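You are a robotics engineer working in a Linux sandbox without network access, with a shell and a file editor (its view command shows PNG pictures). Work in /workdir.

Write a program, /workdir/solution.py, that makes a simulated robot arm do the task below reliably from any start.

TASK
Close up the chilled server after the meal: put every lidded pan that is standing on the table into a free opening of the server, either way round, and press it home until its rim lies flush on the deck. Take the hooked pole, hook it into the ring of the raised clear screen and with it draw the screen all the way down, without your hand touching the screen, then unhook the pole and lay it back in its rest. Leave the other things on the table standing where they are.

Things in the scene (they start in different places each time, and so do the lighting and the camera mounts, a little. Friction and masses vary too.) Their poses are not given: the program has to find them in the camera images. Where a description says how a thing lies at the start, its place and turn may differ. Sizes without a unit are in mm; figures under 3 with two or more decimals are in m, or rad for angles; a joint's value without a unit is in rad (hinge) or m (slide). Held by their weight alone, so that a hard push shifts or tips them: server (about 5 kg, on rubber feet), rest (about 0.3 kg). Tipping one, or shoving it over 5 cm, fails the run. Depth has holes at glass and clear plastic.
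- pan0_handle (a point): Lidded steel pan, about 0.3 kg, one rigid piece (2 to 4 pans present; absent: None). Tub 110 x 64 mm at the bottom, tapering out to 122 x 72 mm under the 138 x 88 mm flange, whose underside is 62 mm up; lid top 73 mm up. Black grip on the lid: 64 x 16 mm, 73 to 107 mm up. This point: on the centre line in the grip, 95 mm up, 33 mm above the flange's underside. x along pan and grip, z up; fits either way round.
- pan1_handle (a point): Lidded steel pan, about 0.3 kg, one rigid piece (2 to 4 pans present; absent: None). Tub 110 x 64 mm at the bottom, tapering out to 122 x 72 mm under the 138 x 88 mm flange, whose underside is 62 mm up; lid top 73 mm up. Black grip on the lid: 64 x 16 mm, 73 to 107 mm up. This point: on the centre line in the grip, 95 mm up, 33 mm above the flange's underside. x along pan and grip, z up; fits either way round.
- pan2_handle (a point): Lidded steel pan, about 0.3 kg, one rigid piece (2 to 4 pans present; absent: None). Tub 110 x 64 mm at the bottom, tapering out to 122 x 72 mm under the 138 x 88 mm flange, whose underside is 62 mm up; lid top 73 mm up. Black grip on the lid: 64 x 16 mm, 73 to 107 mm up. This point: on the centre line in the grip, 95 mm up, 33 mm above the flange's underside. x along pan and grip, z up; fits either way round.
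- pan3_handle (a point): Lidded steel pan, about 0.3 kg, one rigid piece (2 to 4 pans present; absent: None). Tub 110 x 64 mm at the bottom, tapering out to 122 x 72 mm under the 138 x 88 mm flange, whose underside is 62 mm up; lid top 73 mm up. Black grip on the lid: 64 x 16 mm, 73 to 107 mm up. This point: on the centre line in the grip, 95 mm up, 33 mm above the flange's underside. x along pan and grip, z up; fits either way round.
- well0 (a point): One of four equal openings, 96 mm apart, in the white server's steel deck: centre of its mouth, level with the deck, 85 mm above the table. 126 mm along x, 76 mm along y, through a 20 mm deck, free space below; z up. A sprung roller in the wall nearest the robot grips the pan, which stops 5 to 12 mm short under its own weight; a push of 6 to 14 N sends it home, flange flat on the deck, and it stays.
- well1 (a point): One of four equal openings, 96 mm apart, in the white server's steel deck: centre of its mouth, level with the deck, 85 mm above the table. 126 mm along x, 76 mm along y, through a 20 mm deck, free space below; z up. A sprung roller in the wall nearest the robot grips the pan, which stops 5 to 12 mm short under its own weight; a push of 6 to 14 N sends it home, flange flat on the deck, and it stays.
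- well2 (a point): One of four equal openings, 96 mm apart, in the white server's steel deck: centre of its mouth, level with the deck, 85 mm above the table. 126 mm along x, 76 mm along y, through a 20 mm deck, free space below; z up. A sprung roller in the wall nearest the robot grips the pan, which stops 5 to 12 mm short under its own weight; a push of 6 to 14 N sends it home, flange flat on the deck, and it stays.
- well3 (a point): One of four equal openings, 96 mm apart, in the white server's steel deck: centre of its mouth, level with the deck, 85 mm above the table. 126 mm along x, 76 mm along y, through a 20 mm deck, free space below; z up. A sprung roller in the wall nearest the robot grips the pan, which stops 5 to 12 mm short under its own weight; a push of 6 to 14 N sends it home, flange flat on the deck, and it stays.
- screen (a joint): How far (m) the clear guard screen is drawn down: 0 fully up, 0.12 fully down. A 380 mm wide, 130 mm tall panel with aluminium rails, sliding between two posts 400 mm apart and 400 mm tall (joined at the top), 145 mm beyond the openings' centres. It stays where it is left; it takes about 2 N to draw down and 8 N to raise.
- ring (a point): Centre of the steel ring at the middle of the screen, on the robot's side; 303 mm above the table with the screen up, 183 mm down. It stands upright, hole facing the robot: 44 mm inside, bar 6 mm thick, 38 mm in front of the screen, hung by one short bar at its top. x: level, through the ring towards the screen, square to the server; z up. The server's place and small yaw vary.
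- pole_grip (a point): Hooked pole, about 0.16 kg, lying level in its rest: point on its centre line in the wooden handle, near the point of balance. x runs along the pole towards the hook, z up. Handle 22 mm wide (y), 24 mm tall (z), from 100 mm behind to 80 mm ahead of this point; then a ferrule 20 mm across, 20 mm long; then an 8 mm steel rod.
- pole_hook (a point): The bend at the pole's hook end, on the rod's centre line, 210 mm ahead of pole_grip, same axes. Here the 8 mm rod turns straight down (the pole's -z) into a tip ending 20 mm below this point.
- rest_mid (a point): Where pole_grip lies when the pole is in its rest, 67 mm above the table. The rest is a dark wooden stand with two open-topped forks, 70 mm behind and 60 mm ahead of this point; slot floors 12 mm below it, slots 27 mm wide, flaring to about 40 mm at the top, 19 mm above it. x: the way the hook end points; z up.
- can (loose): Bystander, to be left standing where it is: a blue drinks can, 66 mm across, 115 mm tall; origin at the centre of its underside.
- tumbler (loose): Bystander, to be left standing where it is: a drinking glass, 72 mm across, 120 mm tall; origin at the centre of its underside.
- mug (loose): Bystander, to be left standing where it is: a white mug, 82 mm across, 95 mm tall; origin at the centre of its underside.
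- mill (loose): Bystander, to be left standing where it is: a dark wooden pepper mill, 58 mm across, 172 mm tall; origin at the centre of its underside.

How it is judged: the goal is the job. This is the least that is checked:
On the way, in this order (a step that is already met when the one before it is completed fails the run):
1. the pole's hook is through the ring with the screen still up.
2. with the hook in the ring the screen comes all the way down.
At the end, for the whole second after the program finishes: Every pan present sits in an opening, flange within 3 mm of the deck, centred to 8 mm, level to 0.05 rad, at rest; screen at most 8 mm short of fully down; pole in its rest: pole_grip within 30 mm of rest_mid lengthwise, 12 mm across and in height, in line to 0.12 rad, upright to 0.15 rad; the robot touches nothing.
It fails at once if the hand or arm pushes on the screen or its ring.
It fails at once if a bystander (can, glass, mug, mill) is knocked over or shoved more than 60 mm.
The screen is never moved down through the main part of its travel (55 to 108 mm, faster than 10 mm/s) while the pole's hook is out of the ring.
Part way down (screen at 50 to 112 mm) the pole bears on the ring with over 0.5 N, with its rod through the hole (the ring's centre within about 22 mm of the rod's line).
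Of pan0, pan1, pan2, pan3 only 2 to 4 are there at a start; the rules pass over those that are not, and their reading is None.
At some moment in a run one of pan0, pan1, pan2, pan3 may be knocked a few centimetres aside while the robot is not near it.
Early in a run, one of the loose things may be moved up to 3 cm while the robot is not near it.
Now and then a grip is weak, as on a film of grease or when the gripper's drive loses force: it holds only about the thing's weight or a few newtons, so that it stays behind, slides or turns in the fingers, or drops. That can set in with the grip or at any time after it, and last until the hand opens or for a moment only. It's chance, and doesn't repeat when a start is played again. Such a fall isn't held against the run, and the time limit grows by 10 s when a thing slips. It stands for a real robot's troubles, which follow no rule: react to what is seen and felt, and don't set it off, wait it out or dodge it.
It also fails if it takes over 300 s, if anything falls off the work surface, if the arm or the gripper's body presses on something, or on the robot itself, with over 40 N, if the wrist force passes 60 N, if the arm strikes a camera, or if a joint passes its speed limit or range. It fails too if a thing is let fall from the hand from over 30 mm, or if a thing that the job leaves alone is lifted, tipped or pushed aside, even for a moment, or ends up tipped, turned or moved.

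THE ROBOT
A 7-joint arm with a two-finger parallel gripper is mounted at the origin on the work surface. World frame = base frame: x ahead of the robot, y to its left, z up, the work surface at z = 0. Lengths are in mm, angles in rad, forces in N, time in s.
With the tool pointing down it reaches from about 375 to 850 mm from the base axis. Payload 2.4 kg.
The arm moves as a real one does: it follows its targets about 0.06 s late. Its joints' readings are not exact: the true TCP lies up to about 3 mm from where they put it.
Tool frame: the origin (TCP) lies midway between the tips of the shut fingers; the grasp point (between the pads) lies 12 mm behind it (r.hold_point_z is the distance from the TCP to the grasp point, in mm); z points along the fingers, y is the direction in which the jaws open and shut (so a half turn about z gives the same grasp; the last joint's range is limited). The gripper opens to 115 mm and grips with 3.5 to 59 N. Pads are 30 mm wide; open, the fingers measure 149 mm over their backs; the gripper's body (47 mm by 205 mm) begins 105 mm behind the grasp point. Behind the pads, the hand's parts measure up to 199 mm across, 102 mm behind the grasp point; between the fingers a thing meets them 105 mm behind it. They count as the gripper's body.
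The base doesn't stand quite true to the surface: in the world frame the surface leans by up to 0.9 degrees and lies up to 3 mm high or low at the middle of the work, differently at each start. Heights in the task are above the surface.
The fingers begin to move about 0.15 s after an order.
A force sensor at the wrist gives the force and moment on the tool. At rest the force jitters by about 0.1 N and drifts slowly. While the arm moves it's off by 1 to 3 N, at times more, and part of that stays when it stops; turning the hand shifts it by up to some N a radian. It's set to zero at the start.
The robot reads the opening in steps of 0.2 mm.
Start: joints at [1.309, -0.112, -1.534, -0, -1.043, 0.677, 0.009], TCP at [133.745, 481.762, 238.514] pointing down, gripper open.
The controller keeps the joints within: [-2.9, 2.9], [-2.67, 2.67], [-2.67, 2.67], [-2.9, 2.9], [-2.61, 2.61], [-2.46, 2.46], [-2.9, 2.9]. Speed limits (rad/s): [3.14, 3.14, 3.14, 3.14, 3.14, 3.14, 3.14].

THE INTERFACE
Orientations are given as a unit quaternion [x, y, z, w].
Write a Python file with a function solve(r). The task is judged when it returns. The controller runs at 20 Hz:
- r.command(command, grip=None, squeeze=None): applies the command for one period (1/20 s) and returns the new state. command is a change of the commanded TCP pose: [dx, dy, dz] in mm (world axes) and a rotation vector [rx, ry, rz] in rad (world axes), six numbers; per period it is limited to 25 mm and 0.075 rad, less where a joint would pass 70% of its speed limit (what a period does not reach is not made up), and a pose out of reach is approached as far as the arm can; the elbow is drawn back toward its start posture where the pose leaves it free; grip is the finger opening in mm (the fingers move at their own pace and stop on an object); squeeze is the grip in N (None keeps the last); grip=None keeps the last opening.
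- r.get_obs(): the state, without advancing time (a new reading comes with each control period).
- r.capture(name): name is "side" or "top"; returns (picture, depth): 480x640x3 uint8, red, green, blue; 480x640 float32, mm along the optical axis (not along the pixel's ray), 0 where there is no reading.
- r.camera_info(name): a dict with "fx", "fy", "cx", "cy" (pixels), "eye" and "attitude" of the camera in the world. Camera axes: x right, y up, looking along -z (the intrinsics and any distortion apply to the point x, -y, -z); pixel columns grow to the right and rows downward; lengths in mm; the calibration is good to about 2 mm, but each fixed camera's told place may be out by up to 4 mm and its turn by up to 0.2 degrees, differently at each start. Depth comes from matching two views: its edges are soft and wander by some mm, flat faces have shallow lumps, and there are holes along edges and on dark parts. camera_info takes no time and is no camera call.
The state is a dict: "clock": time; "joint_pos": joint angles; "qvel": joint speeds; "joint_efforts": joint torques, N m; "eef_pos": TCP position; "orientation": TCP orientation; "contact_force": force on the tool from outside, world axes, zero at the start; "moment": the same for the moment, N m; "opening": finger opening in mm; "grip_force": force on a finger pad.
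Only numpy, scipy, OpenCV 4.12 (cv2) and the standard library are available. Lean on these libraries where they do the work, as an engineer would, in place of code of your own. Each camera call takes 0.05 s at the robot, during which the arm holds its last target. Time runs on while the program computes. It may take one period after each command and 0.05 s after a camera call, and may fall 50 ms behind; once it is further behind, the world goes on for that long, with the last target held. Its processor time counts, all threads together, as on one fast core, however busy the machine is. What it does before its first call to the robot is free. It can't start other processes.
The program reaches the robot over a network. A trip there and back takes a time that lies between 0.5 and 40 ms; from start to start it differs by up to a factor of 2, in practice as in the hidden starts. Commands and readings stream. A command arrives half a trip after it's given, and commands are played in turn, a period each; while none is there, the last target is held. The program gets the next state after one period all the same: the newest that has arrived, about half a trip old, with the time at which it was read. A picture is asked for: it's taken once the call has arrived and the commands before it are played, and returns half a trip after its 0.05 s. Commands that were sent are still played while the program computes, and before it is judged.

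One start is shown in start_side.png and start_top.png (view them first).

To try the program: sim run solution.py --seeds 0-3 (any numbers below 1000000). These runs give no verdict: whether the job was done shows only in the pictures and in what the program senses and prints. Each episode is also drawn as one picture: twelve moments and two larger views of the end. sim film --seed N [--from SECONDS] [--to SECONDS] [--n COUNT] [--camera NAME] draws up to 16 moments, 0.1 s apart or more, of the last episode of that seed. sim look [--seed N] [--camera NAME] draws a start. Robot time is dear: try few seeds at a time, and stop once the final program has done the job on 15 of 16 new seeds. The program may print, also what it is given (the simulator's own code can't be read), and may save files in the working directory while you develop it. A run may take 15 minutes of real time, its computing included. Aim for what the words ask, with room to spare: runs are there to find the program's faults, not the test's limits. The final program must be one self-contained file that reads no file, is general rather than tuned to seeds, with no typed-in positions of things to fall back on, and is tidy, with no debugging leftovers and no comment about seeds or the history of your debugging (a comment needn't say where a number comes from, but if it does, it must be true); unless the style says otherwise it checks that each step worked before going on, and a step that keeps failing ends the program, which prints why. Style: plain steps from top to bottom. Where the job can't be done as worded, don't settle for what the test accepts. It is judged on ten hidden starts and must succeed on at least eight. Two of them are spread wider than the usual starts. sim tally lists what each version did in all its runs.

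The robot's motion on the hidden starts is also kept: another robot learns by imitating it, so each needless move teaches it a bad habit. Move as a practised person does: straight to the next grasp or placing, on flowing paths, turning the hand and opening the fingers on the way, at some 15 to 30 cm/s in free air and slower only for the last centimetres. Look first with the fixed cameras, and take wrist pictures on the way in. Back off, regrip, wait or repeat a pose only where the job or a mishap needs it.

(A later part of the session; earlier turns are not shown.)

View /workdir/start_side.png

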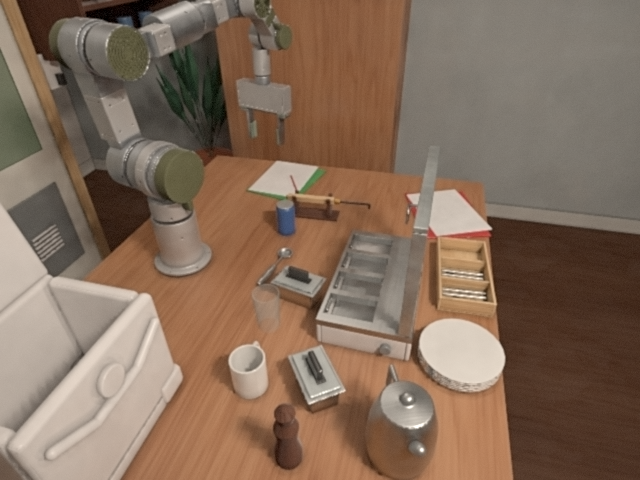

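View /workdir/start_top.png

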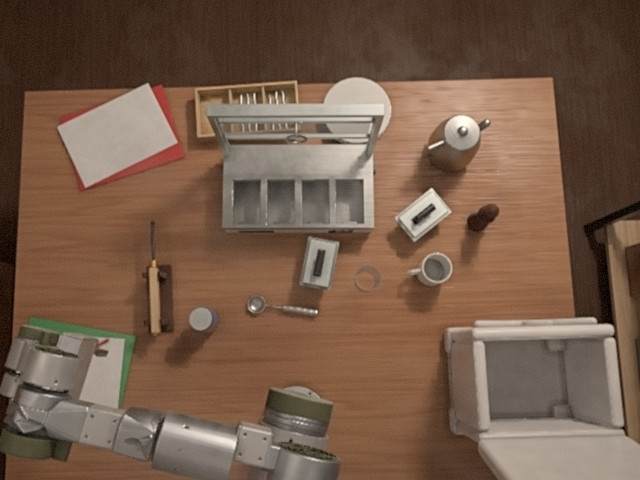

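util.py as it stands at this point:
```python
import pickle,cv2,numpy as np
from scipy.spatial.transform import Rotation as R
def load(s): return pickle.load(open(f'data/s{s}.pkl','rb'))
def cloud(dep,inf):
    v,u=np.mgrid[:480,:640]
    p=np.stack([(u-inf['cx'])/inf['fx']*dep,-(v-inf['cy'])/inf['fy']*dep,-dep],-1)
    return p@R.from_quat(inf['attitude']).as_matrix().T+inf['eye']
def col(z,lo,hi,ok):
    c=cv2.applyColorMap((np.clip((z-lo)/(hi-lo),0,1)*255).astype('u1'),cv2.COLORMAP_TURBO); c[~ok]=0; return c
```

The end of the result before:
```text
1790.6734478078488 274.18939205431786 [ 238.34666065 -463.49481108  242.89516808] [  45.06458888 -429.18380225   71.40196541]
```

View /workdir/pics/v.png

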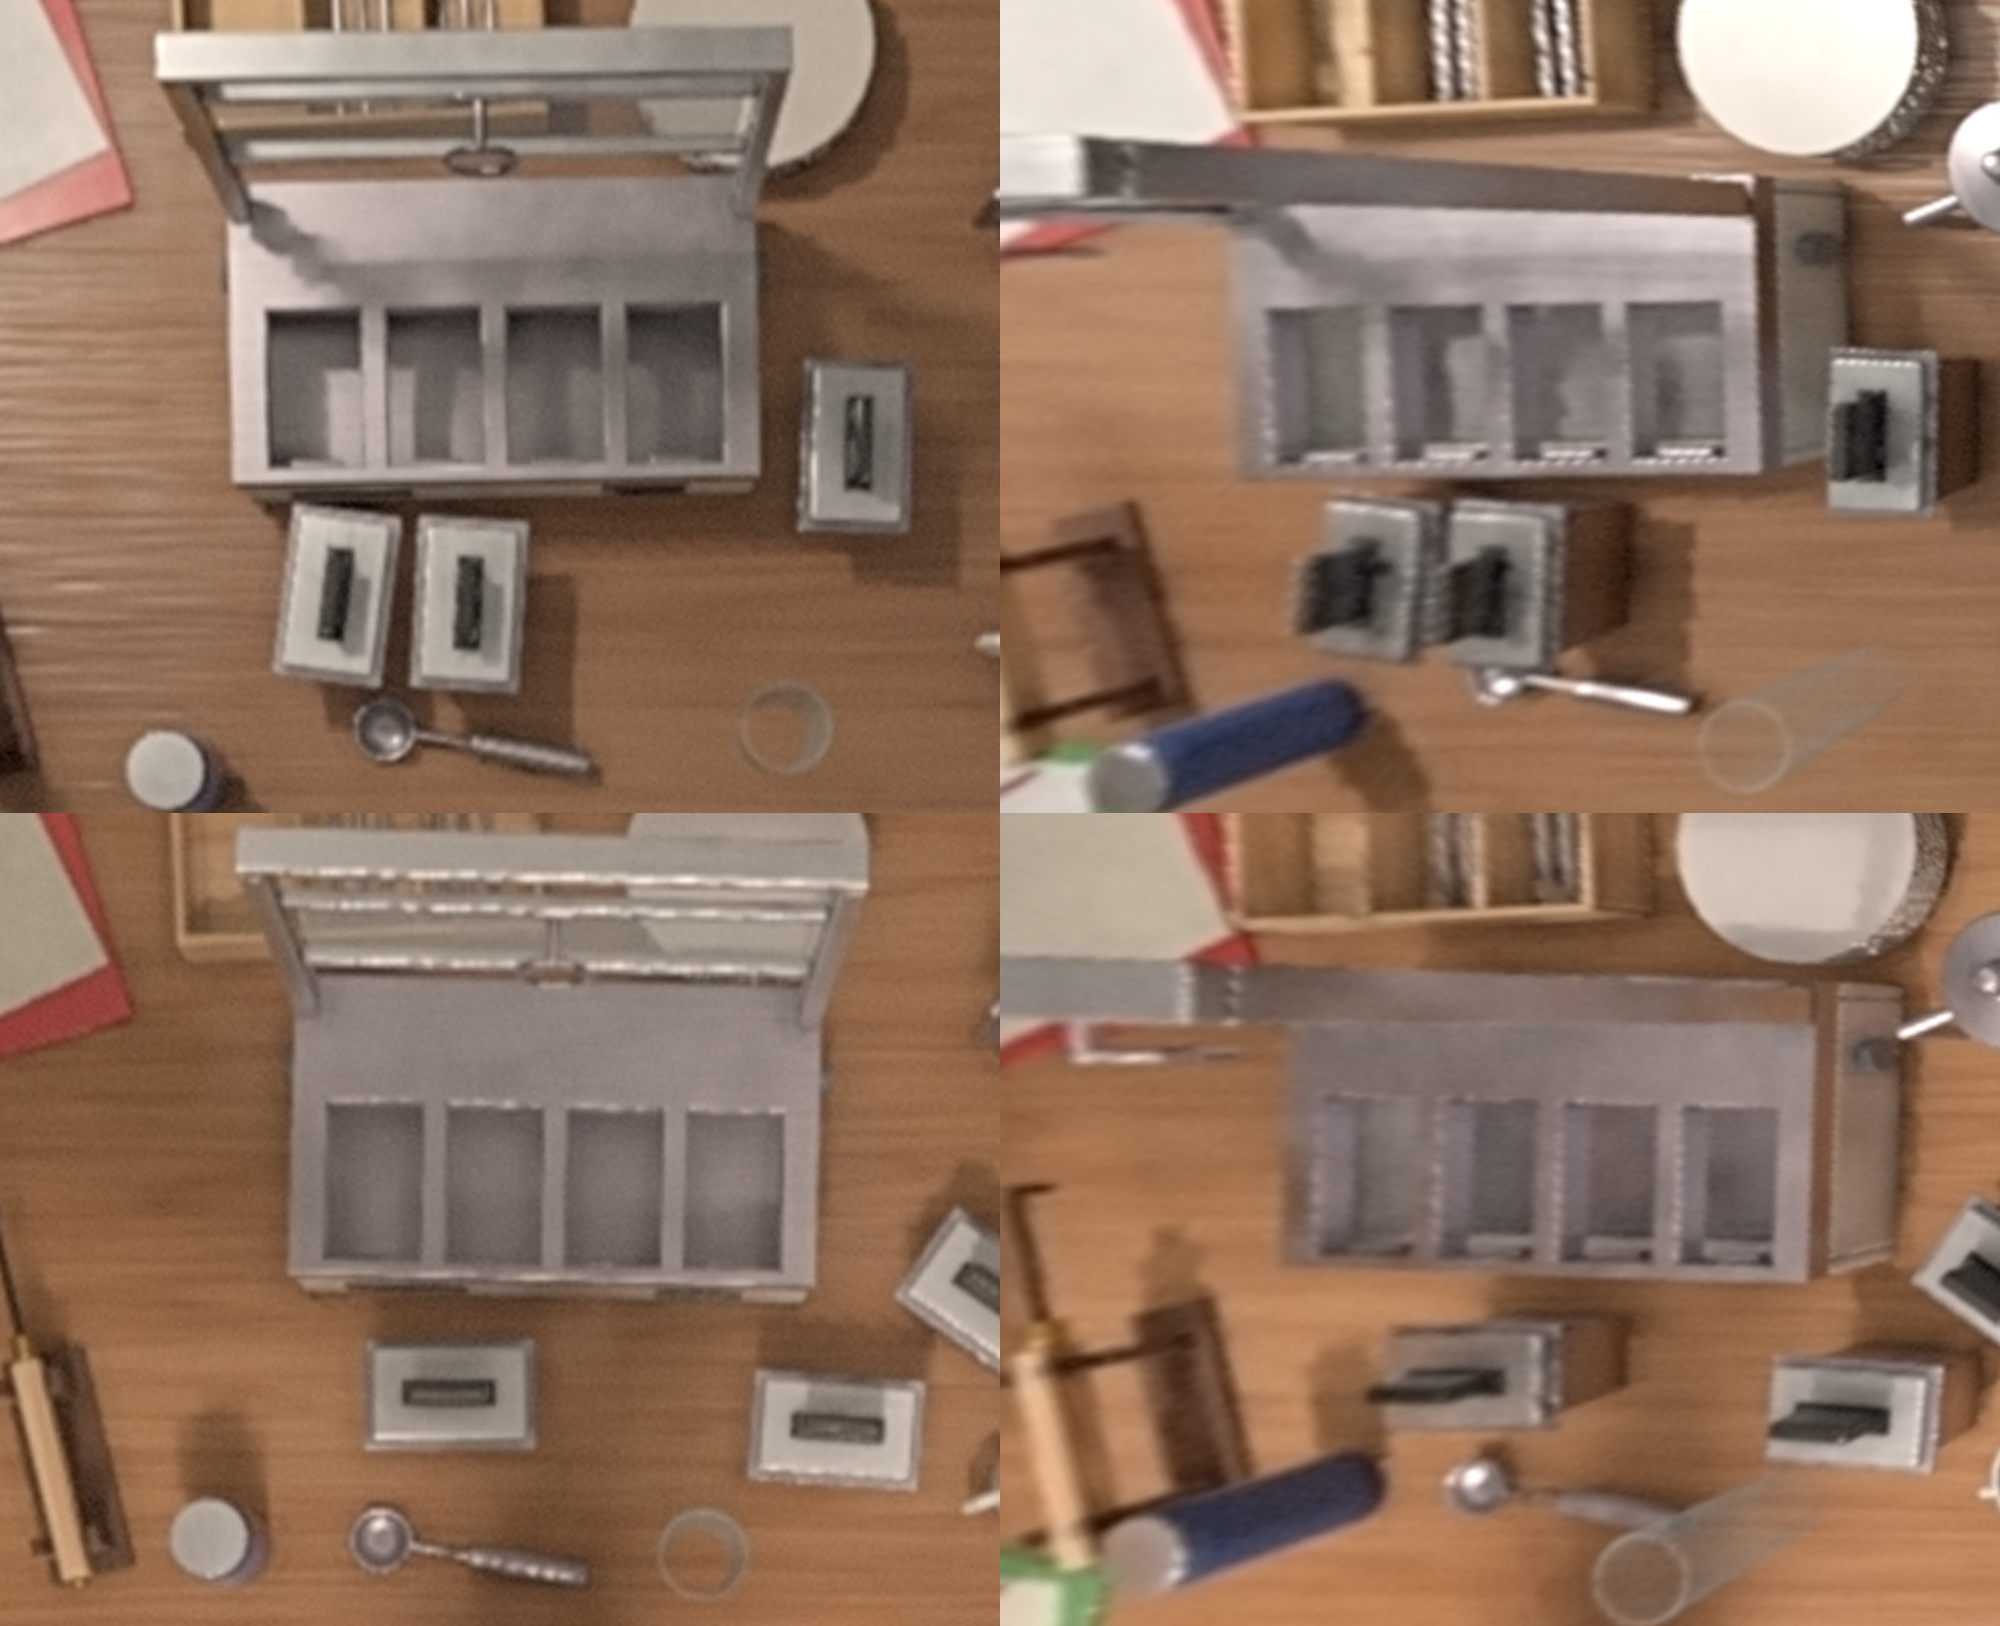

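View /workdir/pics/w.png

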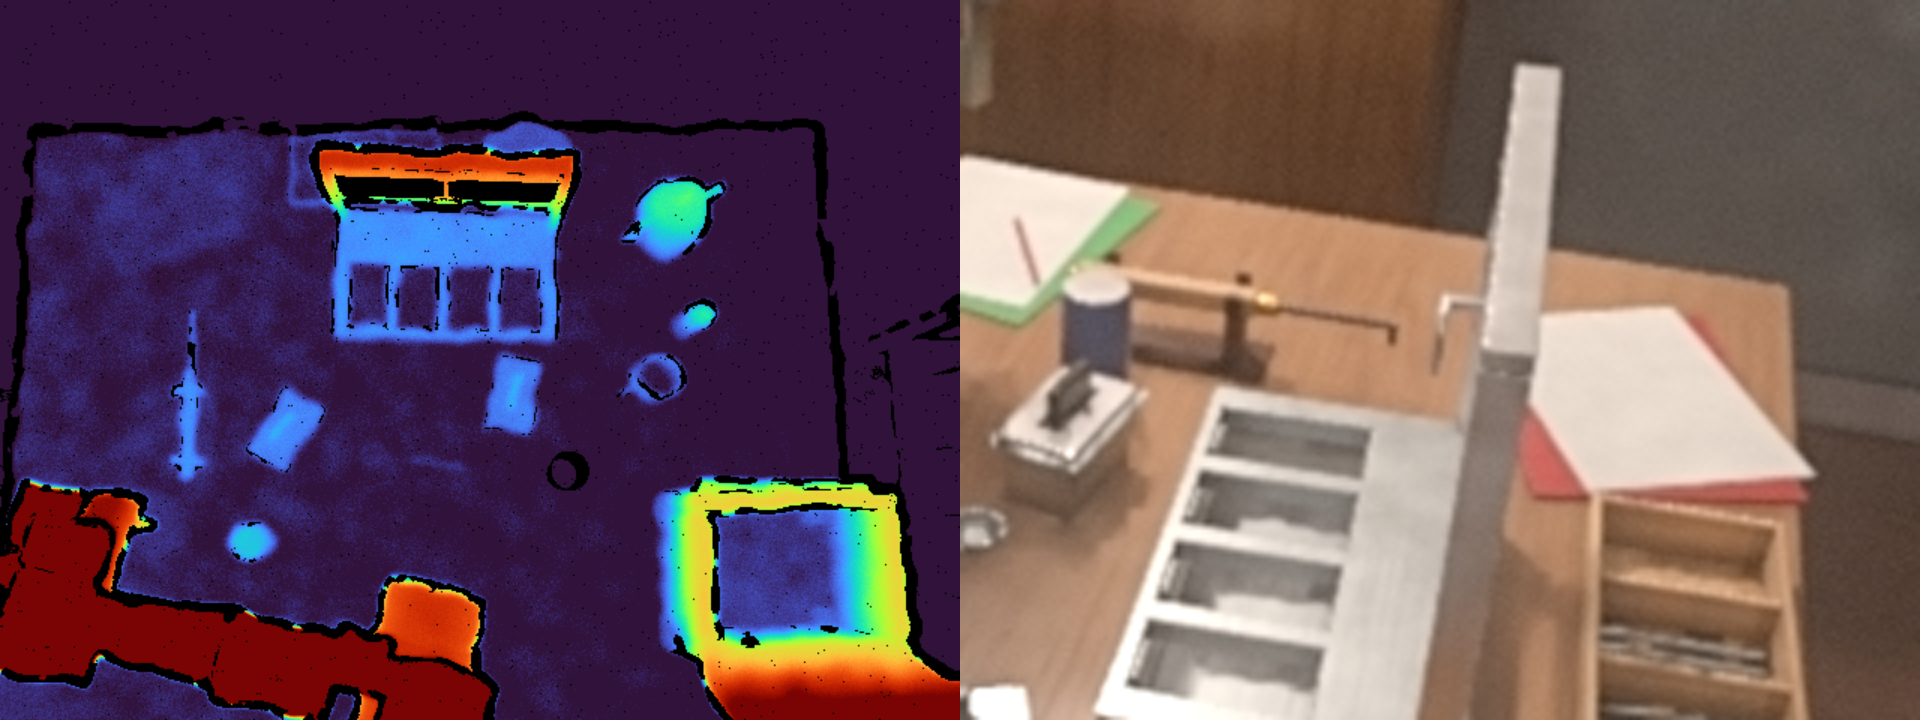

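```bash
cd /workdir; cat > perc.py <<'E'
import itertools

import cv2
import numpy as np
from scipy.spatial.transform import Rotation

cv2.setNumThreads(1)
DECK = 85.0
WELL_Y = (144.0, 48.0, -48.0, -144.0)
MID = np.array([500.0, 0.0, 0.0])

class Failure(Exception): pass

def turn(yaw):
    c, s = np.cos(yaw), np.sin(yaw)
    return np.array([[c, -s, 0], [s, c, 0], [0, 0, 1.0]])

def place(pose, points):
    return np.asarray(points, float) @ turn(pose[3]).T + pose[:3]

def box(xs, ys, zs):
    return np.array(list(itertools.product(xs, ys, zs)), float)

def grid(xs, ys, z):
    return box(xs, ys, [z])

def lean_of(plane):
    return Rotation.from_rotvec([plane[1], -plane[0], 0]).as_matrix()

class Camera:
    def __init__(self, r, name):
        self.r, self.name = r, name
        info = r.camera_info(name)
        self.focal = np.array([info["fx"], info["fy"]])
        self.centre = np.array([info["cx"], info["cy"]])
        self.eye = np.array(info["eye"], float)
        self.axes = Rotation.from_quat(info["attitude"]).as_matrix() * [1, -1, -1]
        v, u = np.mgrid[:480, :640]
        rays = np.dstack([(np.dstack([u, v]) - self.centre) / self.focal, np.ones(u.shape)])
        self.shoot()
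        cloud = ((rays * self.depth[..., None])[::3, ::3].reshape(-1, 3)) @ self.axes.T + self.eye - MID
        cloud = cloud[(np.abs(cloud) < [330, 520, 25]).all(1)]
        rows = np.c_[cloud[:, :2], np.ones(len(cloud))]
        keep = np.ones(len(cloud), bool)
        for limit in (12, 8, 7, 7):
            self.plane = np.linalg.lstsq(rows[keep], cloud[keep, 2], rcond=None)[0]
            keep = np.abs(rows @ self.plane - cloud[:, 2]) < limit
        lean = lean_of(self.plane)
        self.eye = lean.T @ (self.eye - MID - [0, 0, self.plane[2]]) + MID
        self.axes = lean.T @ self.axes
        self.rays = (rays @ self.axes.T).astype(np.float32)

    def shoot(self):
        self.picture, self.depth = self.r.capture(self.name)
        rgb = cv2.GaussianBlur(self.picture.astype(np.float32), (0, 0), 0.7) + 8
        red, green, blue = cv2.split(cv2.log(rgb))
        self.maps = {"light": (red + green + blue) / 3, "grey": blue - red}

    def heights(self):
        return np.where(self.depth > 0, self.rays[..., 2] * self.depth + np.float32(self.eye[2]), np.nan)

    def pixel(self, points):
        p = (points - self.eye) @ self.axes
        return p[..., :2] / p[..., 2:] * self.focal + self.centre

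    def point(self, pixel, z):
        ray = self.axes @ np.append((pixel - self.centre) / self.focal, 1)
        return self.eye + ray * (z - self.eye[2]) / ray[2]

    def read(self, image, pixels):
        flat = pixels.reshape(-1, pixels.shape[-2], 2).astype(np.float32)
        return cv2.remap(image, flat, None, cv2.INTER_LINEAR, borderMode=cv2.BORDER_REPLICATE).reshape(pixels.shape[:-1])

    def outline(self, pose, corners, spacing=6.0):
        pixels = self.pixel(place(pose, corners))
        hull = cv2.convexHull(pixels.astype(np.float32), returnPoints=False).ravel()
        points, normals = [], []
        for i, j in zip(hull, np.roll(hull, -1)):
            along = pixels[j] - pixels[i]
            length = np.linalg.norm(along)
            count = int(length / 2)
            for t in (np.arange(count) + 0.5) / max(count, 1):
                points.append(corners[i] + t * (corners[j] - corners[i]))
                normals.append([-along[1] / length, along[0] / length])
        return np.reshape(points, (-1, 3)), np.reshape(normals, (-1, 2))

    def fit(self, pose, parts, reach=8.0):
        """parts: (corners, map, sign)"""
        edges = [(*self.outline(pose, c), m, s) for c, m, s in parts]
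        size = max(np.abs(e[0][:, :2]).max() for e in edges)
        pose = np.array(pose, float)
        step, span = reach / 3, 3
        while step > 0.2:
            ticks = np.arange(-span, span + 1) * step
            shifts = box(ticks, ticks, [0])
            yaws = pose[3] + ticks / size
            score = 0
            for points, normals, name, sign in edges:
                turned = np.array([points @ turn(y).T for y in yaws]) + pose[:3]
                pixels = self.pixel(turned[:, None] + shifts[None, :, None])
                jump = self.read(self.maps[name], pixels + 0.8 * normals) - self.read(self.maps[name], pixels - 0.8 * normals)
                jump = np.abs(jump) if sign == 0 else sign * jump
                score = score + np.tanh(jump / 0.3).sum(-1)
            i, j = np.unravel_index(score.argmax(), score.shape)
            pose = np.append(pose[:3] + shifts[j], yaws[i])
            step, span = step * 0.6, 1
        return pose, score.max() / sum(len(e[0]) for e in edges)

    def match(self, mask, z, template, yaws, xs=(200, 900), ys=(-650, 650), cell=5.0):
        """template(x, y) -> weights"""
        x, y = np.arange(*xs, cell), np.arange(*ys, cell)
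        plan = self.read(mask.astype(np.float32), self.pixel(grid(x, y, z).reshape(len(x), len(y), 3)))
        ticks = np.arange(-240, 241, cell)
        cells = grid(ticks, ticks, 0).reshape(len(ticks), len(ticks), 3)
        best = (-np.inf, None)
        for yaw in yaws:
            local = cells @ turn(yaw)
            weights = template(local[..., 0], local[..., 1]).astype(np.float32)
            weights /= np.where(weights > 0, weights[weights > 0].sum(), -weights[weights < 0].sum())
            score = cv2.filter2D(plan, -1, weights, borderType=cv2.BORDER_CONSTANT)
            i, j = np.unravel_index(score.argmax(), score.shape)
            if score[i, j] > best[0]:
                best = (score[i, j], np.array([x[i], y[j], 0, yaw]))
        return best[1], best[0]

SERVER = [(grid((-63, 63), (y - 38, y + 38), DECK), "light", -1) for y in WELL_Y] + [(grid((-78, 160), (-211, 211), DECK), "grey", 1)]
PAN = [(box((-32, 32), (-8, 8), (73, 107)), "light", -1), (box((-69, 69), (-44, 44), (62, 65)), "grey", 1)]
POLE = [(box((-100, 80), (-11, 11), (58, 76)), "light", 1), (box((100, 214), (-4, 4), (65, 69)), "light", -1)]

def find_server(top):
    def deck(x, y):
        body = (x > -80) & (x < 130) & (np.abs(y) < 210)
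        wells = (np.abs(x) < 63) & (np.abs(np.abs(np.abs(y) - 96) - 48) < 38)
        return body * 1.0 - 2 * wells
    pose, score = top.match(np.abs(top.heights() - DECK) < 22, DECK, deck, np.arange(-0.45, 0.46, 0.05), ys=(-450, 450))
    return pose, score

def find_pole(top):
    def handle(x, y):
        return (np.abs(x + 10) < 90) * ((np.abs(y) < 11) * 1.0 - ((np.abs(y) > 16) & (np.abs(y) < 32)))
    h = top.heights()
    wood = (h > 35) & (h < 100) & (top.maps["grey"] < -0.25)
    light = top.maps["light"]
    wood &= light - cv2.blur(light, (21, 21)) > 0.1
    return top.match(wood, 79, handle, np.arange(-0.8, 0.81, 0.07))

def find_pans(top):
    h = top.heights()
    light = top.maps["light"]
    dark = cv2.morphologyEx(light, cv2.MORPH_BLACKHAT, np.ones((15, 15), np.uint8)) > 0.4
    dark &= ~(h < 60) & (top.maps["grey"] > -0.45)
    count, labels, stats, _ = cv2.connectedComponentsWithStats(dark.astype(np.uint8))
    out=[]
    for k in np.flatnonzero((stats[:, 4] > 60) & (stats[:, 4] < 450)):
        u, v, w, hh = stats[k, :4]
        pixels = np.argwhere(labels[v:v + hh, u:u + w] == k)[:, ::-1] + [u, v]
        mid = pixels.mean(0)
        axis = np.linalg.eigh(np.cov(pixels.T))[1][:, 1]
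        a, b = top.point(mid, 90), top.point(mid + axis, 90)
        pose = np.array([a[0], a[1], 0, np.arctan2(*(b - a)[1::-1])])
        lid = np.vstack([grid(np.linspace(-54, 54, 10), (-28, 28), 73), grid((-52,52),(-14,0,14),73)])
        z = top.read(h, top.pixel(place(pose, lid)))
        if np.mean(np.abs(z - 73) < 15) < 0.5: continue
        p,s=top.fit(pose, PAN)
        out.append((p,s,np.mean(np.abs(z - 73) < 15),np.nanmedian(z),p-pose))
    return out
E
cat > t.py <<'E'
from util import load
from perc import *
import time
np.set_printoptions(precision=3,suppress=True,linewidth=200)
class Fake:
    def __init__(s,d,k=0): s.d=d;s.k=k
    def camera_info(s,n): return s.d[n+'_info']
    def capture(s,n): return s.d[n][s.k]
def draw(cam,im,pose,parts,k):
    for c,_,_ in parts:
        p,_=cam.outline(pose,c)
        for q in cam.pixel(place(pose,p)): cv2.circle(im,tuple(int(v) for v in (q+.5)*k-.5),1,(0,255,0),-1)
if __name__=='__main__':
  for s in range(12):
    d=load(s);print('seed',s)
    t=time.time();top=Camera(Fake(d),'top');side=Camera(Fake(d),'side');t1=time.time()
    p0,sc=find_server(top);p,e=top.fit(p0,SERVER);ps,es=side.fit(p,SERVER,15);t2=time.time()
    q0,qc=find_pole(top);q,qe=top.fit(q0,POLE,12);qs,qes=side.fit(q,POLE,15);t3=time.time()
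    pans=find_pans(top);t4=time.time()
    top2=Camera(Fake(d,1),'top')
    print(' srv',p,round(sc,2),round(e,2),p-p0,'rep',top2.fit(p0,SERVER)[0]-p,'side',ps-p,round(es,2))
    print(' pole',q,round(qc,2),round(qe,2),q-q0,'rep',top2.fit(q0,POLE,12)[0]-q,'side',qs-q,round(qes,2))
    ims=[cv2.resize(c.picture[...,::-1],None,fx=4,fy=4,interpolation=cv2.INTER_CUBIC) for c in(top,side)]
    draw(top,ims[0],p,SERVER,4);draw(top,ims[0],q,POLE,4);draw(side,ims[1],ps,SERVER,4);draw(side,ims[1],qs,POLE,4)
    for a in pans:
        b,bs=side.fit(a[0],PAN,15)
        print('  pan',a[0],np.array(a[1:4]),a[4],'rep',top2.fit(a[0]-a[4],PAN)[0]-a[0],'side',b-a[0],round(bs,2));draw(top,ims[0],a[0],PAN,4);draw(side,ims[1],b,PAN,4)
    cv2.imwrite(f'pics/f{s}.png',np.vstack([ims[0][500:1400,400:2000],ims[1][700:1700,600:2200]]))
  print(t1-t,t2-t1,t3-t2,t4-t3)
E
OMP_NUM_THREADS=1 python3 t.py
```

View /workdir/pics/f4.png

```text
seed 0
 srv [583.063  44.27    0.     -0.093] 0.82 0.41 [-1.937 -0.73   0.     0.007] rep [0.    0.207 0.    0.001] side [-5.389 -0.821  0.    -0.005] 0.55
 pole [396.4   289.518   0.      0.18 ] 0.92 0.81 [6.4   4.518 0.    0.   ] rep [0.518 0.    0.    0.   ] side [-14.08   15.681   0.     -0.105] 0.35
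  pan [ 475.29  -362.911    0.       2.899] [ 0.647  1.    73.52 ] [ 3.445 -1.162  0.     0.024] rep [0.23 0.   0.   0.  ] side [-4.844  0.665  0.    -0.002] 0.5
  pan [426.735  57.849   0.      1.461] [ 0.624  0.962 70.585] [ 0.591  0.753  0.    -0.017] rep [ 0.023  0.095  0.    -0.001] side [-3.368 -1.891  0.     0.043] 0.51
seed 1
 srv [594.793  56.162   0.      0.092] 0.83 0.49 [-0.207  1.162  0.    -0.008] rep [ 0.     0.092  0.    -0.001] side [  5.    -11.541   0.     -0.003] 0.39
 pole [406.847 389.311   0.      0.181] 0.93 0.87 [1.847 4.311 0.    0.001] rep [0.    0.    0.    0.001] side [ 2.072 -2.352  0.    -0.065] 0.34
  pan [ 609.488 -333.548    0.       2.448] [ 0.637  0.962 68.316] [ 1.393 -0.614  0.     0.   ] rep [ 0.207 -0.138  0.    -0.003] side [  6.92 -11.2    0.    -0.01] 0.6
  pan [ 459.535 -166.274    0.       1.741] [ 0.592  1.    71.061] [ 1.009  0.     0.    -0.009] rep [ 0.069 -0.207  0.     0.001] side [  9.179 -11.212   0.     -0.004] 0.56
  pan [ 311.633 -293.836    0.       2.31 ] [ 0.625  1.    71.569] [-0.346 -0.87   0.     0.024] rep [-0.023  0.023  0.     0.   ] side [ 6.632 -9.741  0.    -0.013] 0.59
seed 2
 srv [598.933  80.333   0.     -0.084] 0.8 0.5 [-1.067  5.333  0.     0.016] rep [-0.011 -0.207  0.    -0.002] side [ 1.644 -3.385  0.    -0.001] 0.54
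 pole [427.167 351.478   0.      0.071] 0.9 0.65 [-2.833  1.478  0.    -0.039] rep [0.138 0.138 0.    0.   ] side [-4.585 14.15   0.    -0.105] 0.39
  pan [ 568.25  -378.872    0.       2.626] [ 0.625  1.    71.866] [ 3.189 -1.589  0.     0.025] rep [-0.138 -0.092  0.     0.008] side [ 2.979  0.648  0.    -0.004] 0.61
  pan [423.859  43.78    0.      1.173] [ 0.615  1.    75.208] [ 1.462  1.254  0.    -0.006] rep [-0.026 -0.188  0.     0.   ] side [ 5.    -0.821  0.     0.03 ] 0.53
  pan [ 427.539 -258.617    0.       1.198] [ 0.583  0.962 70.615] [ 0.    -1.078  0.     0.   ] rep [0.    0.054 0.    0.   ] side [6.212 0.492 0.    0.002] 0.64
seed 3
 srv [595.      5.438   0.      0.016] 0.81 0.5 [0.    0.438 0.    0.016] rep [ 0.23  -0.207  0.    -0.001] side [-0.233  4.335  0.    -0.004] 0.4
 pole [377.525 448.447   0.      0.246] 0.91 0.82 [ 2.525  3.447  0.    -0.004] rep [-0.276 -0.104  0.     0.   ] side [ 0.156 16.044  0.    -0.075] 0.4
  pan [ 548.058 -285.721    0.      -3.162] [ 0.568  1.    69.72 ] [ 3.035  1.888  0.    -0.036] rep [ 0.    -0.044  0.    -0.006] side [ 2.432  2.389  0.    -0.019] 0.49
  pan [429.078 132.04    0.      3.021] [ 0.593  0.962 70.599] [ 4.719  4.059  0.    -0.028] rep [ 0.092  0.043  0.    -0.002] side [1.08  2.611 0.    0.026] 0.39
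  pan [420.624  26.324   0.      3.089] [ 0.583  0.885 73.271] [ 1.845  2.528  0.    -0.025] rep [ 0.207 -0.207  0.     0.   ] side [4.021 0.    0.    0.029] 0.39
seed 4
 srv [612.679  37.667   0.     -0.086] 0.81 0.49 [-2.321  2.667  0.     0.014] rep [0.023 0.    0.    0.001] side [ -0.259 -13.692   0.      0.005] 0.27
 pole [393.833 367.487   0.      0.296] 0.9 0.86 [-1.167  2.487  0.    -0.024] rep [ 0.207 -0.311  0.     0.   ] side [-4.621 -1.309  0.    -0.099] 0.41
  pan [ 619.752 -324.011    0.      -2.863] [ 0.609  0.962 70.119] [ 0.614 -0.986  0.     0.003] rep [0.207 0.207 0.    0.   ] side [ -0.684 -11.368   0.      0.004] 0.47
  pan [ 458.832 -270.274    0.      -3.067] [ 0.613  0.962 73.223] [-0.346 -0.986  0.     0.006] rep [0.138 0.115 0.    0.003] side [  3.8   -12.047   0.     -0.006] 0.48
  pan [434.178 -87.549   0.     -3.146] [ 0.613  1.    71.129] [ 2.459 -0.438  0.    -0.015] rep [ 0.069 -0.138  0.     0.003] side [ -0.622 -12.588   0.     -0.016] 0.42
  pan [426.41  165.564   0.     -2.393] [ 0.61   0.962 68.909] [ 0.847  1.078  0.    -0.016] rep [ 0.138  0.115  0.    -0.002] side [  2.72  -19.469   0.      0.006] 0.32
seed 5
 srv [610.    -34.153   0.     -0.046] 0.79 0.38 [ 0.     0.847  0.    -0.046] rep [ 0.    -0.069  0.     0.001] side [-0.233 -2.876  0.     0.008] 0.53
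 pole [380.    443.654   0.     -0.   ] 0.93 0.71 [ 0.     3.654  0.    -0.04 ] rep [ 0.    -0.311  0.     0.001] side [ 4.465 10.215  0.    -0.104] 0.33
  pan [ 422.795 -161.147    0.       2.952] [ 0.554  1.    70.276] [3.012 0.    0.    0.004] rep [-0.138  0.     0.     0.004] side [ 2.309 -2.953  0.    -0.016] 0.46
  pan [365.405 259.763   0.      2.591] [ 0.585  1.    67.682] [0.138 2.459 0.    0.032] rep [-0.138  0.069  0.     0.   ] side [ 0.648  2.352  0.    -0.096] 0.39
seed 6
 srv [601.757 -42.679   0.     -0.022] 0.82 0.42 [-3.243  2.321  0.    -0.022] rep [ 0.346 -0.023  0.     0.   ] side [ 4.179  0.233  0.    -0.003] 0.36
 pole [386.529 367.487   0.      0.23 ] 0.82 0.87 [-3.471  2.487  0.    -0.02 ] rep [ 0.207 -0.104  0.     0.   ] side [ 0.768 15.35   0.    -0.105] 0.4
  pan [ 513.312 -398.661    0.       0.959] [ 0.582  1.    72.385] [0.    0.    0.    0.009] rep [-0.346  0.     0.    -0.005] side [4.335 2.335 0.    0.002] 0.54
  pan [435.398  41.216   0.      1.582] [ 0.561  0.962 70.118] [-2.897  0.     0.     0.008] rep [ 0.092 -0.138  0.    -0.003] side [10.    -1.109  0.    -0.004] 0.49
  pan [ 407.858 -270.273    0.       1.497] [ 0.563  0.962 70.828] [-2.805 -5.717  0.    -0.063] rep [ 0.138  0.     0.    -0.008] side [6.459 1.848 0.    0.006] 0.59
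seed 7
 srv [578.675  71.162   0.     -0.052] 0.78 0.48 [ 3.675  1.162  0.    -0.002] rep [ 0.223  0.     0.    -0.001] side [-4.076 -2.153  0.    -0.002] 0.22
 pole [380.447 325.      0.      0.277] 0.9 0.81 [-4.553  0.     0.    -0.043] rep [ 0.035  0.     0.    -0.001] side [-3.356  5.821  0.    -0.071] 0.42
  pan [ 530.902 -393.184    0.       3.09 ] [ 0.601  1.    70.591] [ 3.243  0.     0.    -0.006] rep [-0.138  0.     0.    -0.005] side [-0.665 -2.821  0.    -0.016] 0.6
  pan [396.073 173.478   0.     -2.335] [ 0.599  0.923 72.046] [6.063 1.37  0.    0.047] rep [-0.207 -0.207  0.     0.002] side [-4.352  3.135  0.     0.177] 0.3
  pan [ 413.61  -180.765    0.       1.733] [ 0.554  0.962 71.869] [ 2.528 -0.369  0.     0.005] rep [-0.207 -0.015  0.    -0.002] side [ 1.152 -1.8    0.    -0.016] 0.54
  pan [ 336.056 -362.921    0.      -2.851] [ 0.572  0.962 72.047] [ 0.514 -0.73   0.    -0.011] rep [ 0.346  0.     0.    -0.003] side [ 0.233 -1.212  0.     0.003] 0.56
seed 8
 srv [598.104  32.874   0.      0.057] 0.82 0.42 [3.104 2.874 0.    0.007] rep [0.154 0.138 0.    0.002] side [ 0.432 -3.848  0.     0.001] 0.34
 pole [379.654 331.536   0.      0.035] 0.92 0.89 [-0.346  1.536  0.    -0.005] rep [-0.311  0.207  0.    -0.001] side [ 1.826 -2.588  0.    -0.021] 0.53
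  pan [426.072 -56.671   0.     -3.048] [ 0.605  0.962 71.962] [ 0.522 -1.216  0.    -0.027] rep [ 0.069  0.     0.    -0.002] side [ 2.924 -3.632  0.    -0.01 ] 0.5
  pan [ 406.185 -282.361    0.      -2.384] [ 0.581  0.962 69.652] [-1.297 -2.459  0.     0.004] rep [ 0.    -0.415  0.     0.008] side [ 3.632 -3.233  0.     0.   ] 0.49
seed 9
 srv [576.254  65.346   0.      0.056] 0.8 0.41 [1.254 0.346 0.    0.006] rep [ 0.115 -0.346  0.     0.001] side [-9.335 -4.767  0.     0.006] 0.49
 pole [405.689 455.887   0.     -0.003] 0.88 0.74 [-4.311  0.887  0.    -0.043] rep [ 0.622 -0.104  0.    -0.001] side [-14.81   -6.8     0.     -0.017] 0.27
  pan [ 405.553 -189.129    0.      -2.713] [ 0.561  1.    72.913] [ 0.591  1.162  0.    -0.003] rep [-0.223  0.054  0.     0.001] side [-7.335 -0.665  0.     0.007] 0.38
  pan [ 398.383 -364.946    0.       1.311] [ 0.595  0.962 70.048] [-0.207  0.346  0.    -0.026] rep [0.207 0.023 0.    0.   ] side [-4.585 -1.865  0.     0.002] 0.43
  pan [374.182 214.011   0.      1.396] [ 0.612  1.    73.972] [ 0.822  4.117  0.    -0.033] rep [-0.3    0.     0.    -0.003] side [-7.021 -7.331  0.     0.052] 0.39
seed 10
 srv [614.386  12.321   0.     -0.067] 0.8 0.45 [-0.614  2.321  0.     0.033] rep [-0.233 -0.023  0.    -0.002] side [-4.335 -5.233  0.     0.001] 0.33
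 pole [379.296 402.487   0.      0.141] 0.88 0.8 [-0.704  2.487  0.    -0.039] rep [0. 0. 0. 0.] side [-9.495  8.502  0.    -0.105] 0.27
  pan [ 598.513 -291.613    0.      -3.105] [ 0.607  1.    70.077] [ 1.937 -0.847  0.     0.021] rep [-0.049 -0.113  0.    -0.004] side [-2.412 -4.412  0.    -0.022] 0.35
  pan [432.584 -25.538   0.     -2.919] [ 0.511  0.962 73.493] [2.027 0.384 0.    0.014] rep [ 0.138 -0.154  0.    -0.005] side [-3.368 -6.459  0.    -0.021] 0.35
  pan [ 391.531 -287.193    0.      -2.965] [ 0.592  0.885 67.869] [ 0.591 -0.73   0.     0.015] rep [ 0.279  0.     0.    -0.002] side [-1.459 -3.459  0.    -0.004] 0.37
seed 11
 srv [581.216 -55.189   0.     -0.09 ] 0.81 0.49 [1.216 4.811 0.    0.01 ] rep [-0.394 -0.054  0.    -0.001] side [ 5.233 -2.588  0.    -0.002] 0.44
 pole [392.713 243.56    0.      0.335] 0.92 0.82 [-7.287 -1.44   0.     0.015] rep [ 0.276  0.518  0.    -0.002] side [ 3.891  1.469  0.    -0.049] 0.49
  pan [408.608  97.948   0.      2.119] [ 0.574  1.    71.038] [-2.667  1.167  0.     0.014] rep [-0.369 -0.415  0.    -0.003] side [ 4.741 -2.389  0.     0.006] 0.47
  pan [ 301.592 -380.872    0.       2.688] [ 0.592  1.    72.496] [-1.796 -0.87   0.     0.011] rep [-0.092 -0.115  0.    -0.005] side [ 6.589 -4.309  0.    -0.016] 0.51
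0.03148698806762695 0.07374191284179688 0.07036399841308594 0.012908697128295898
```

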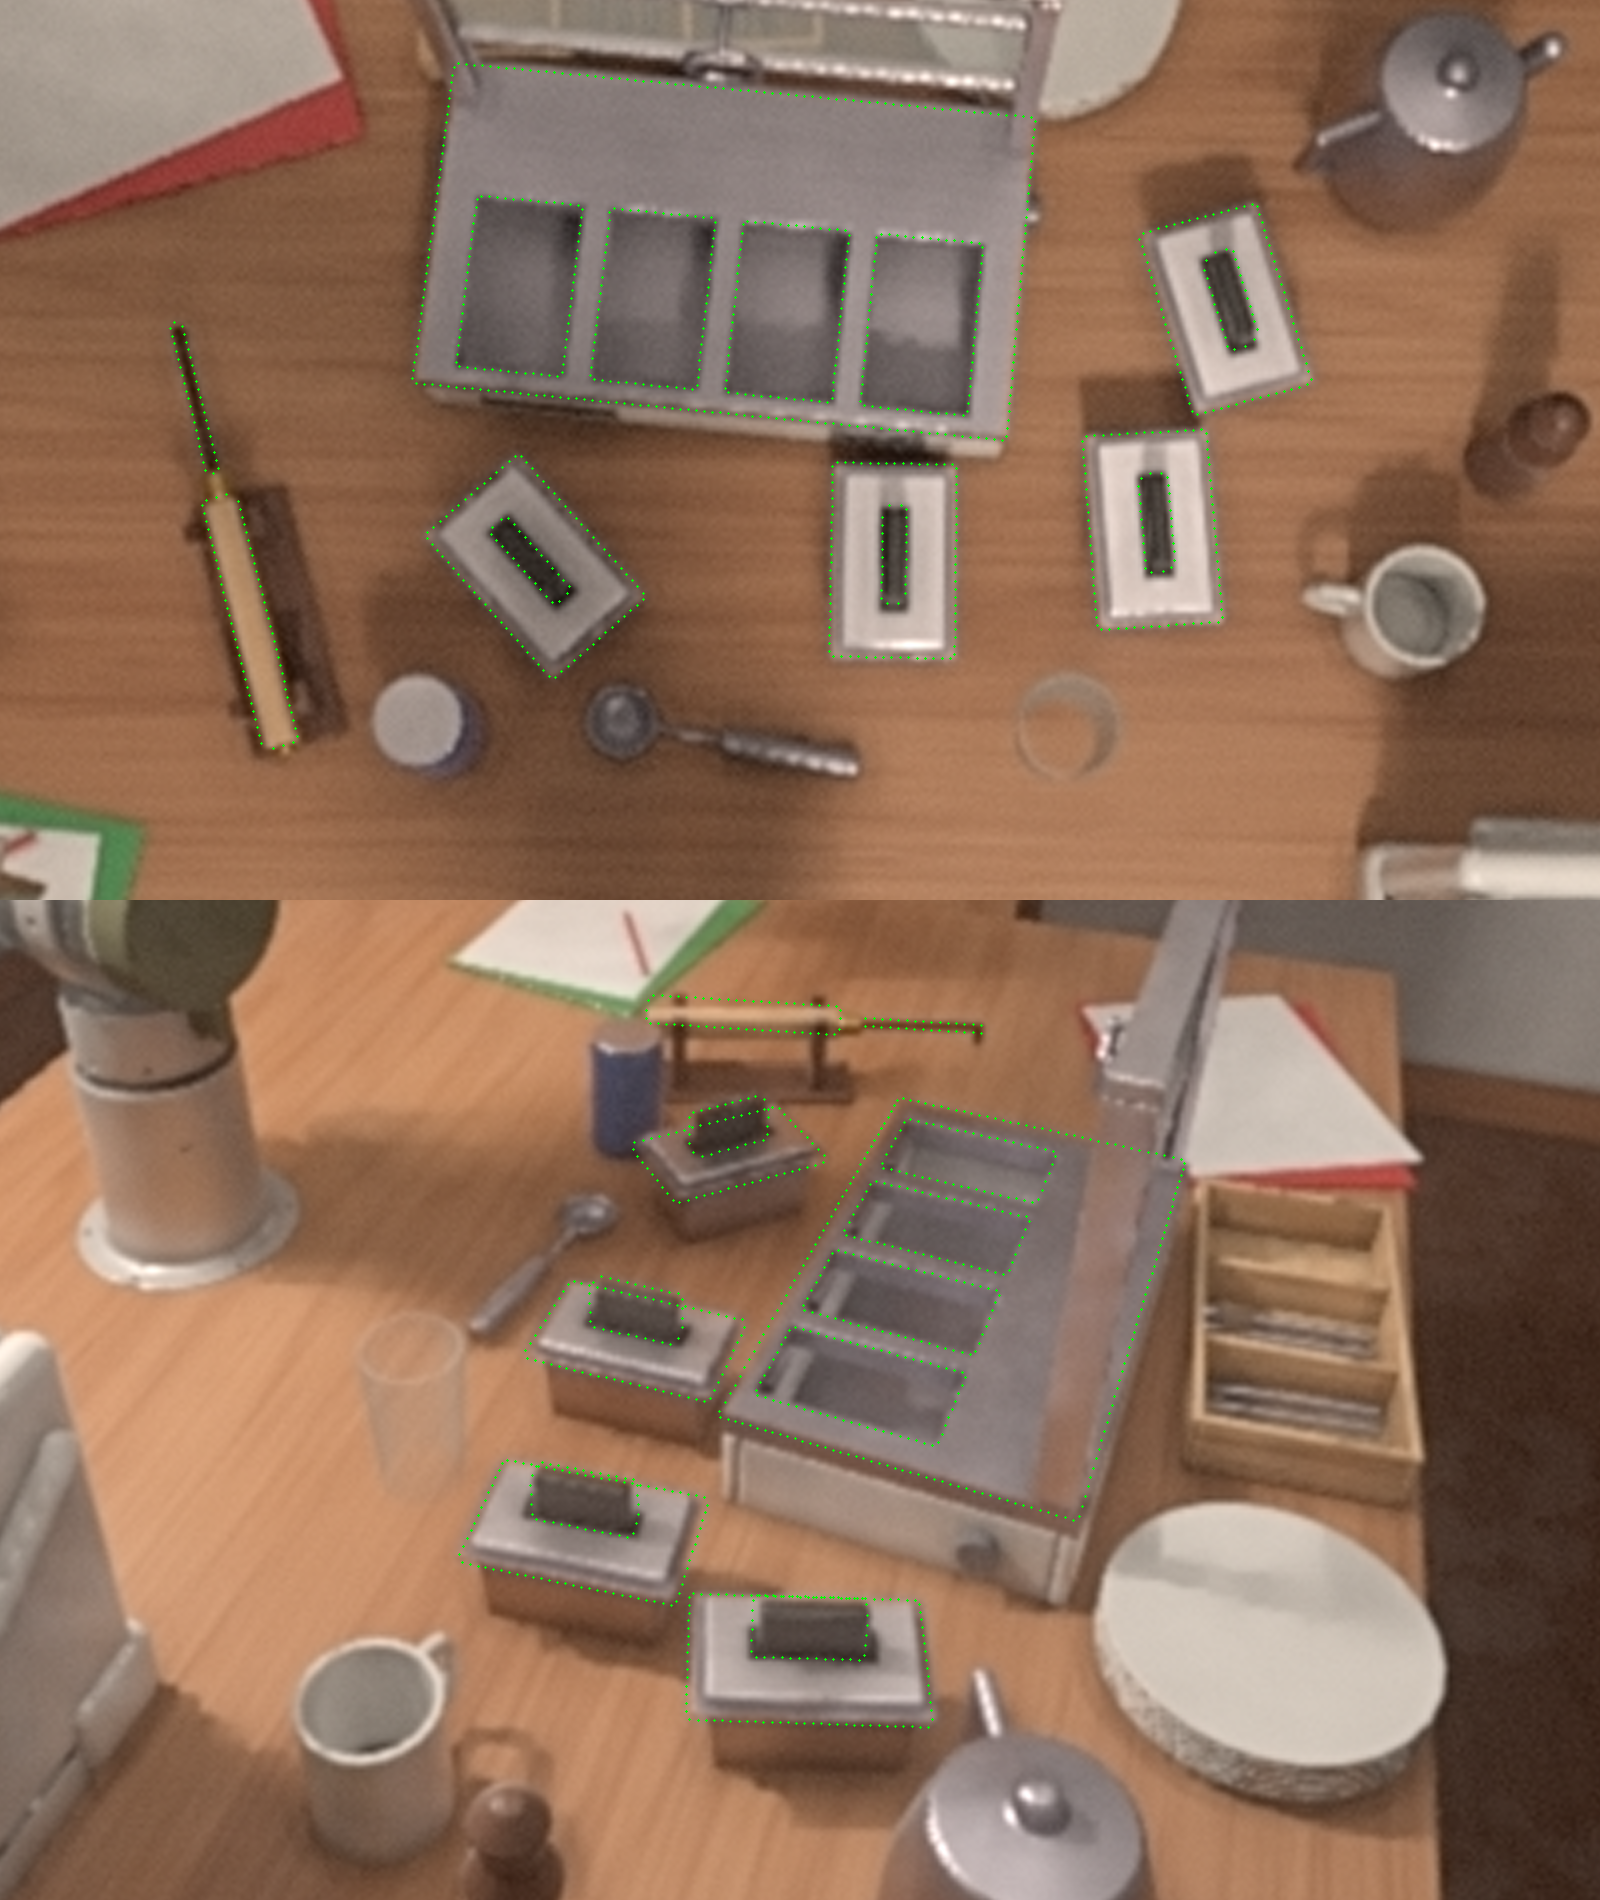

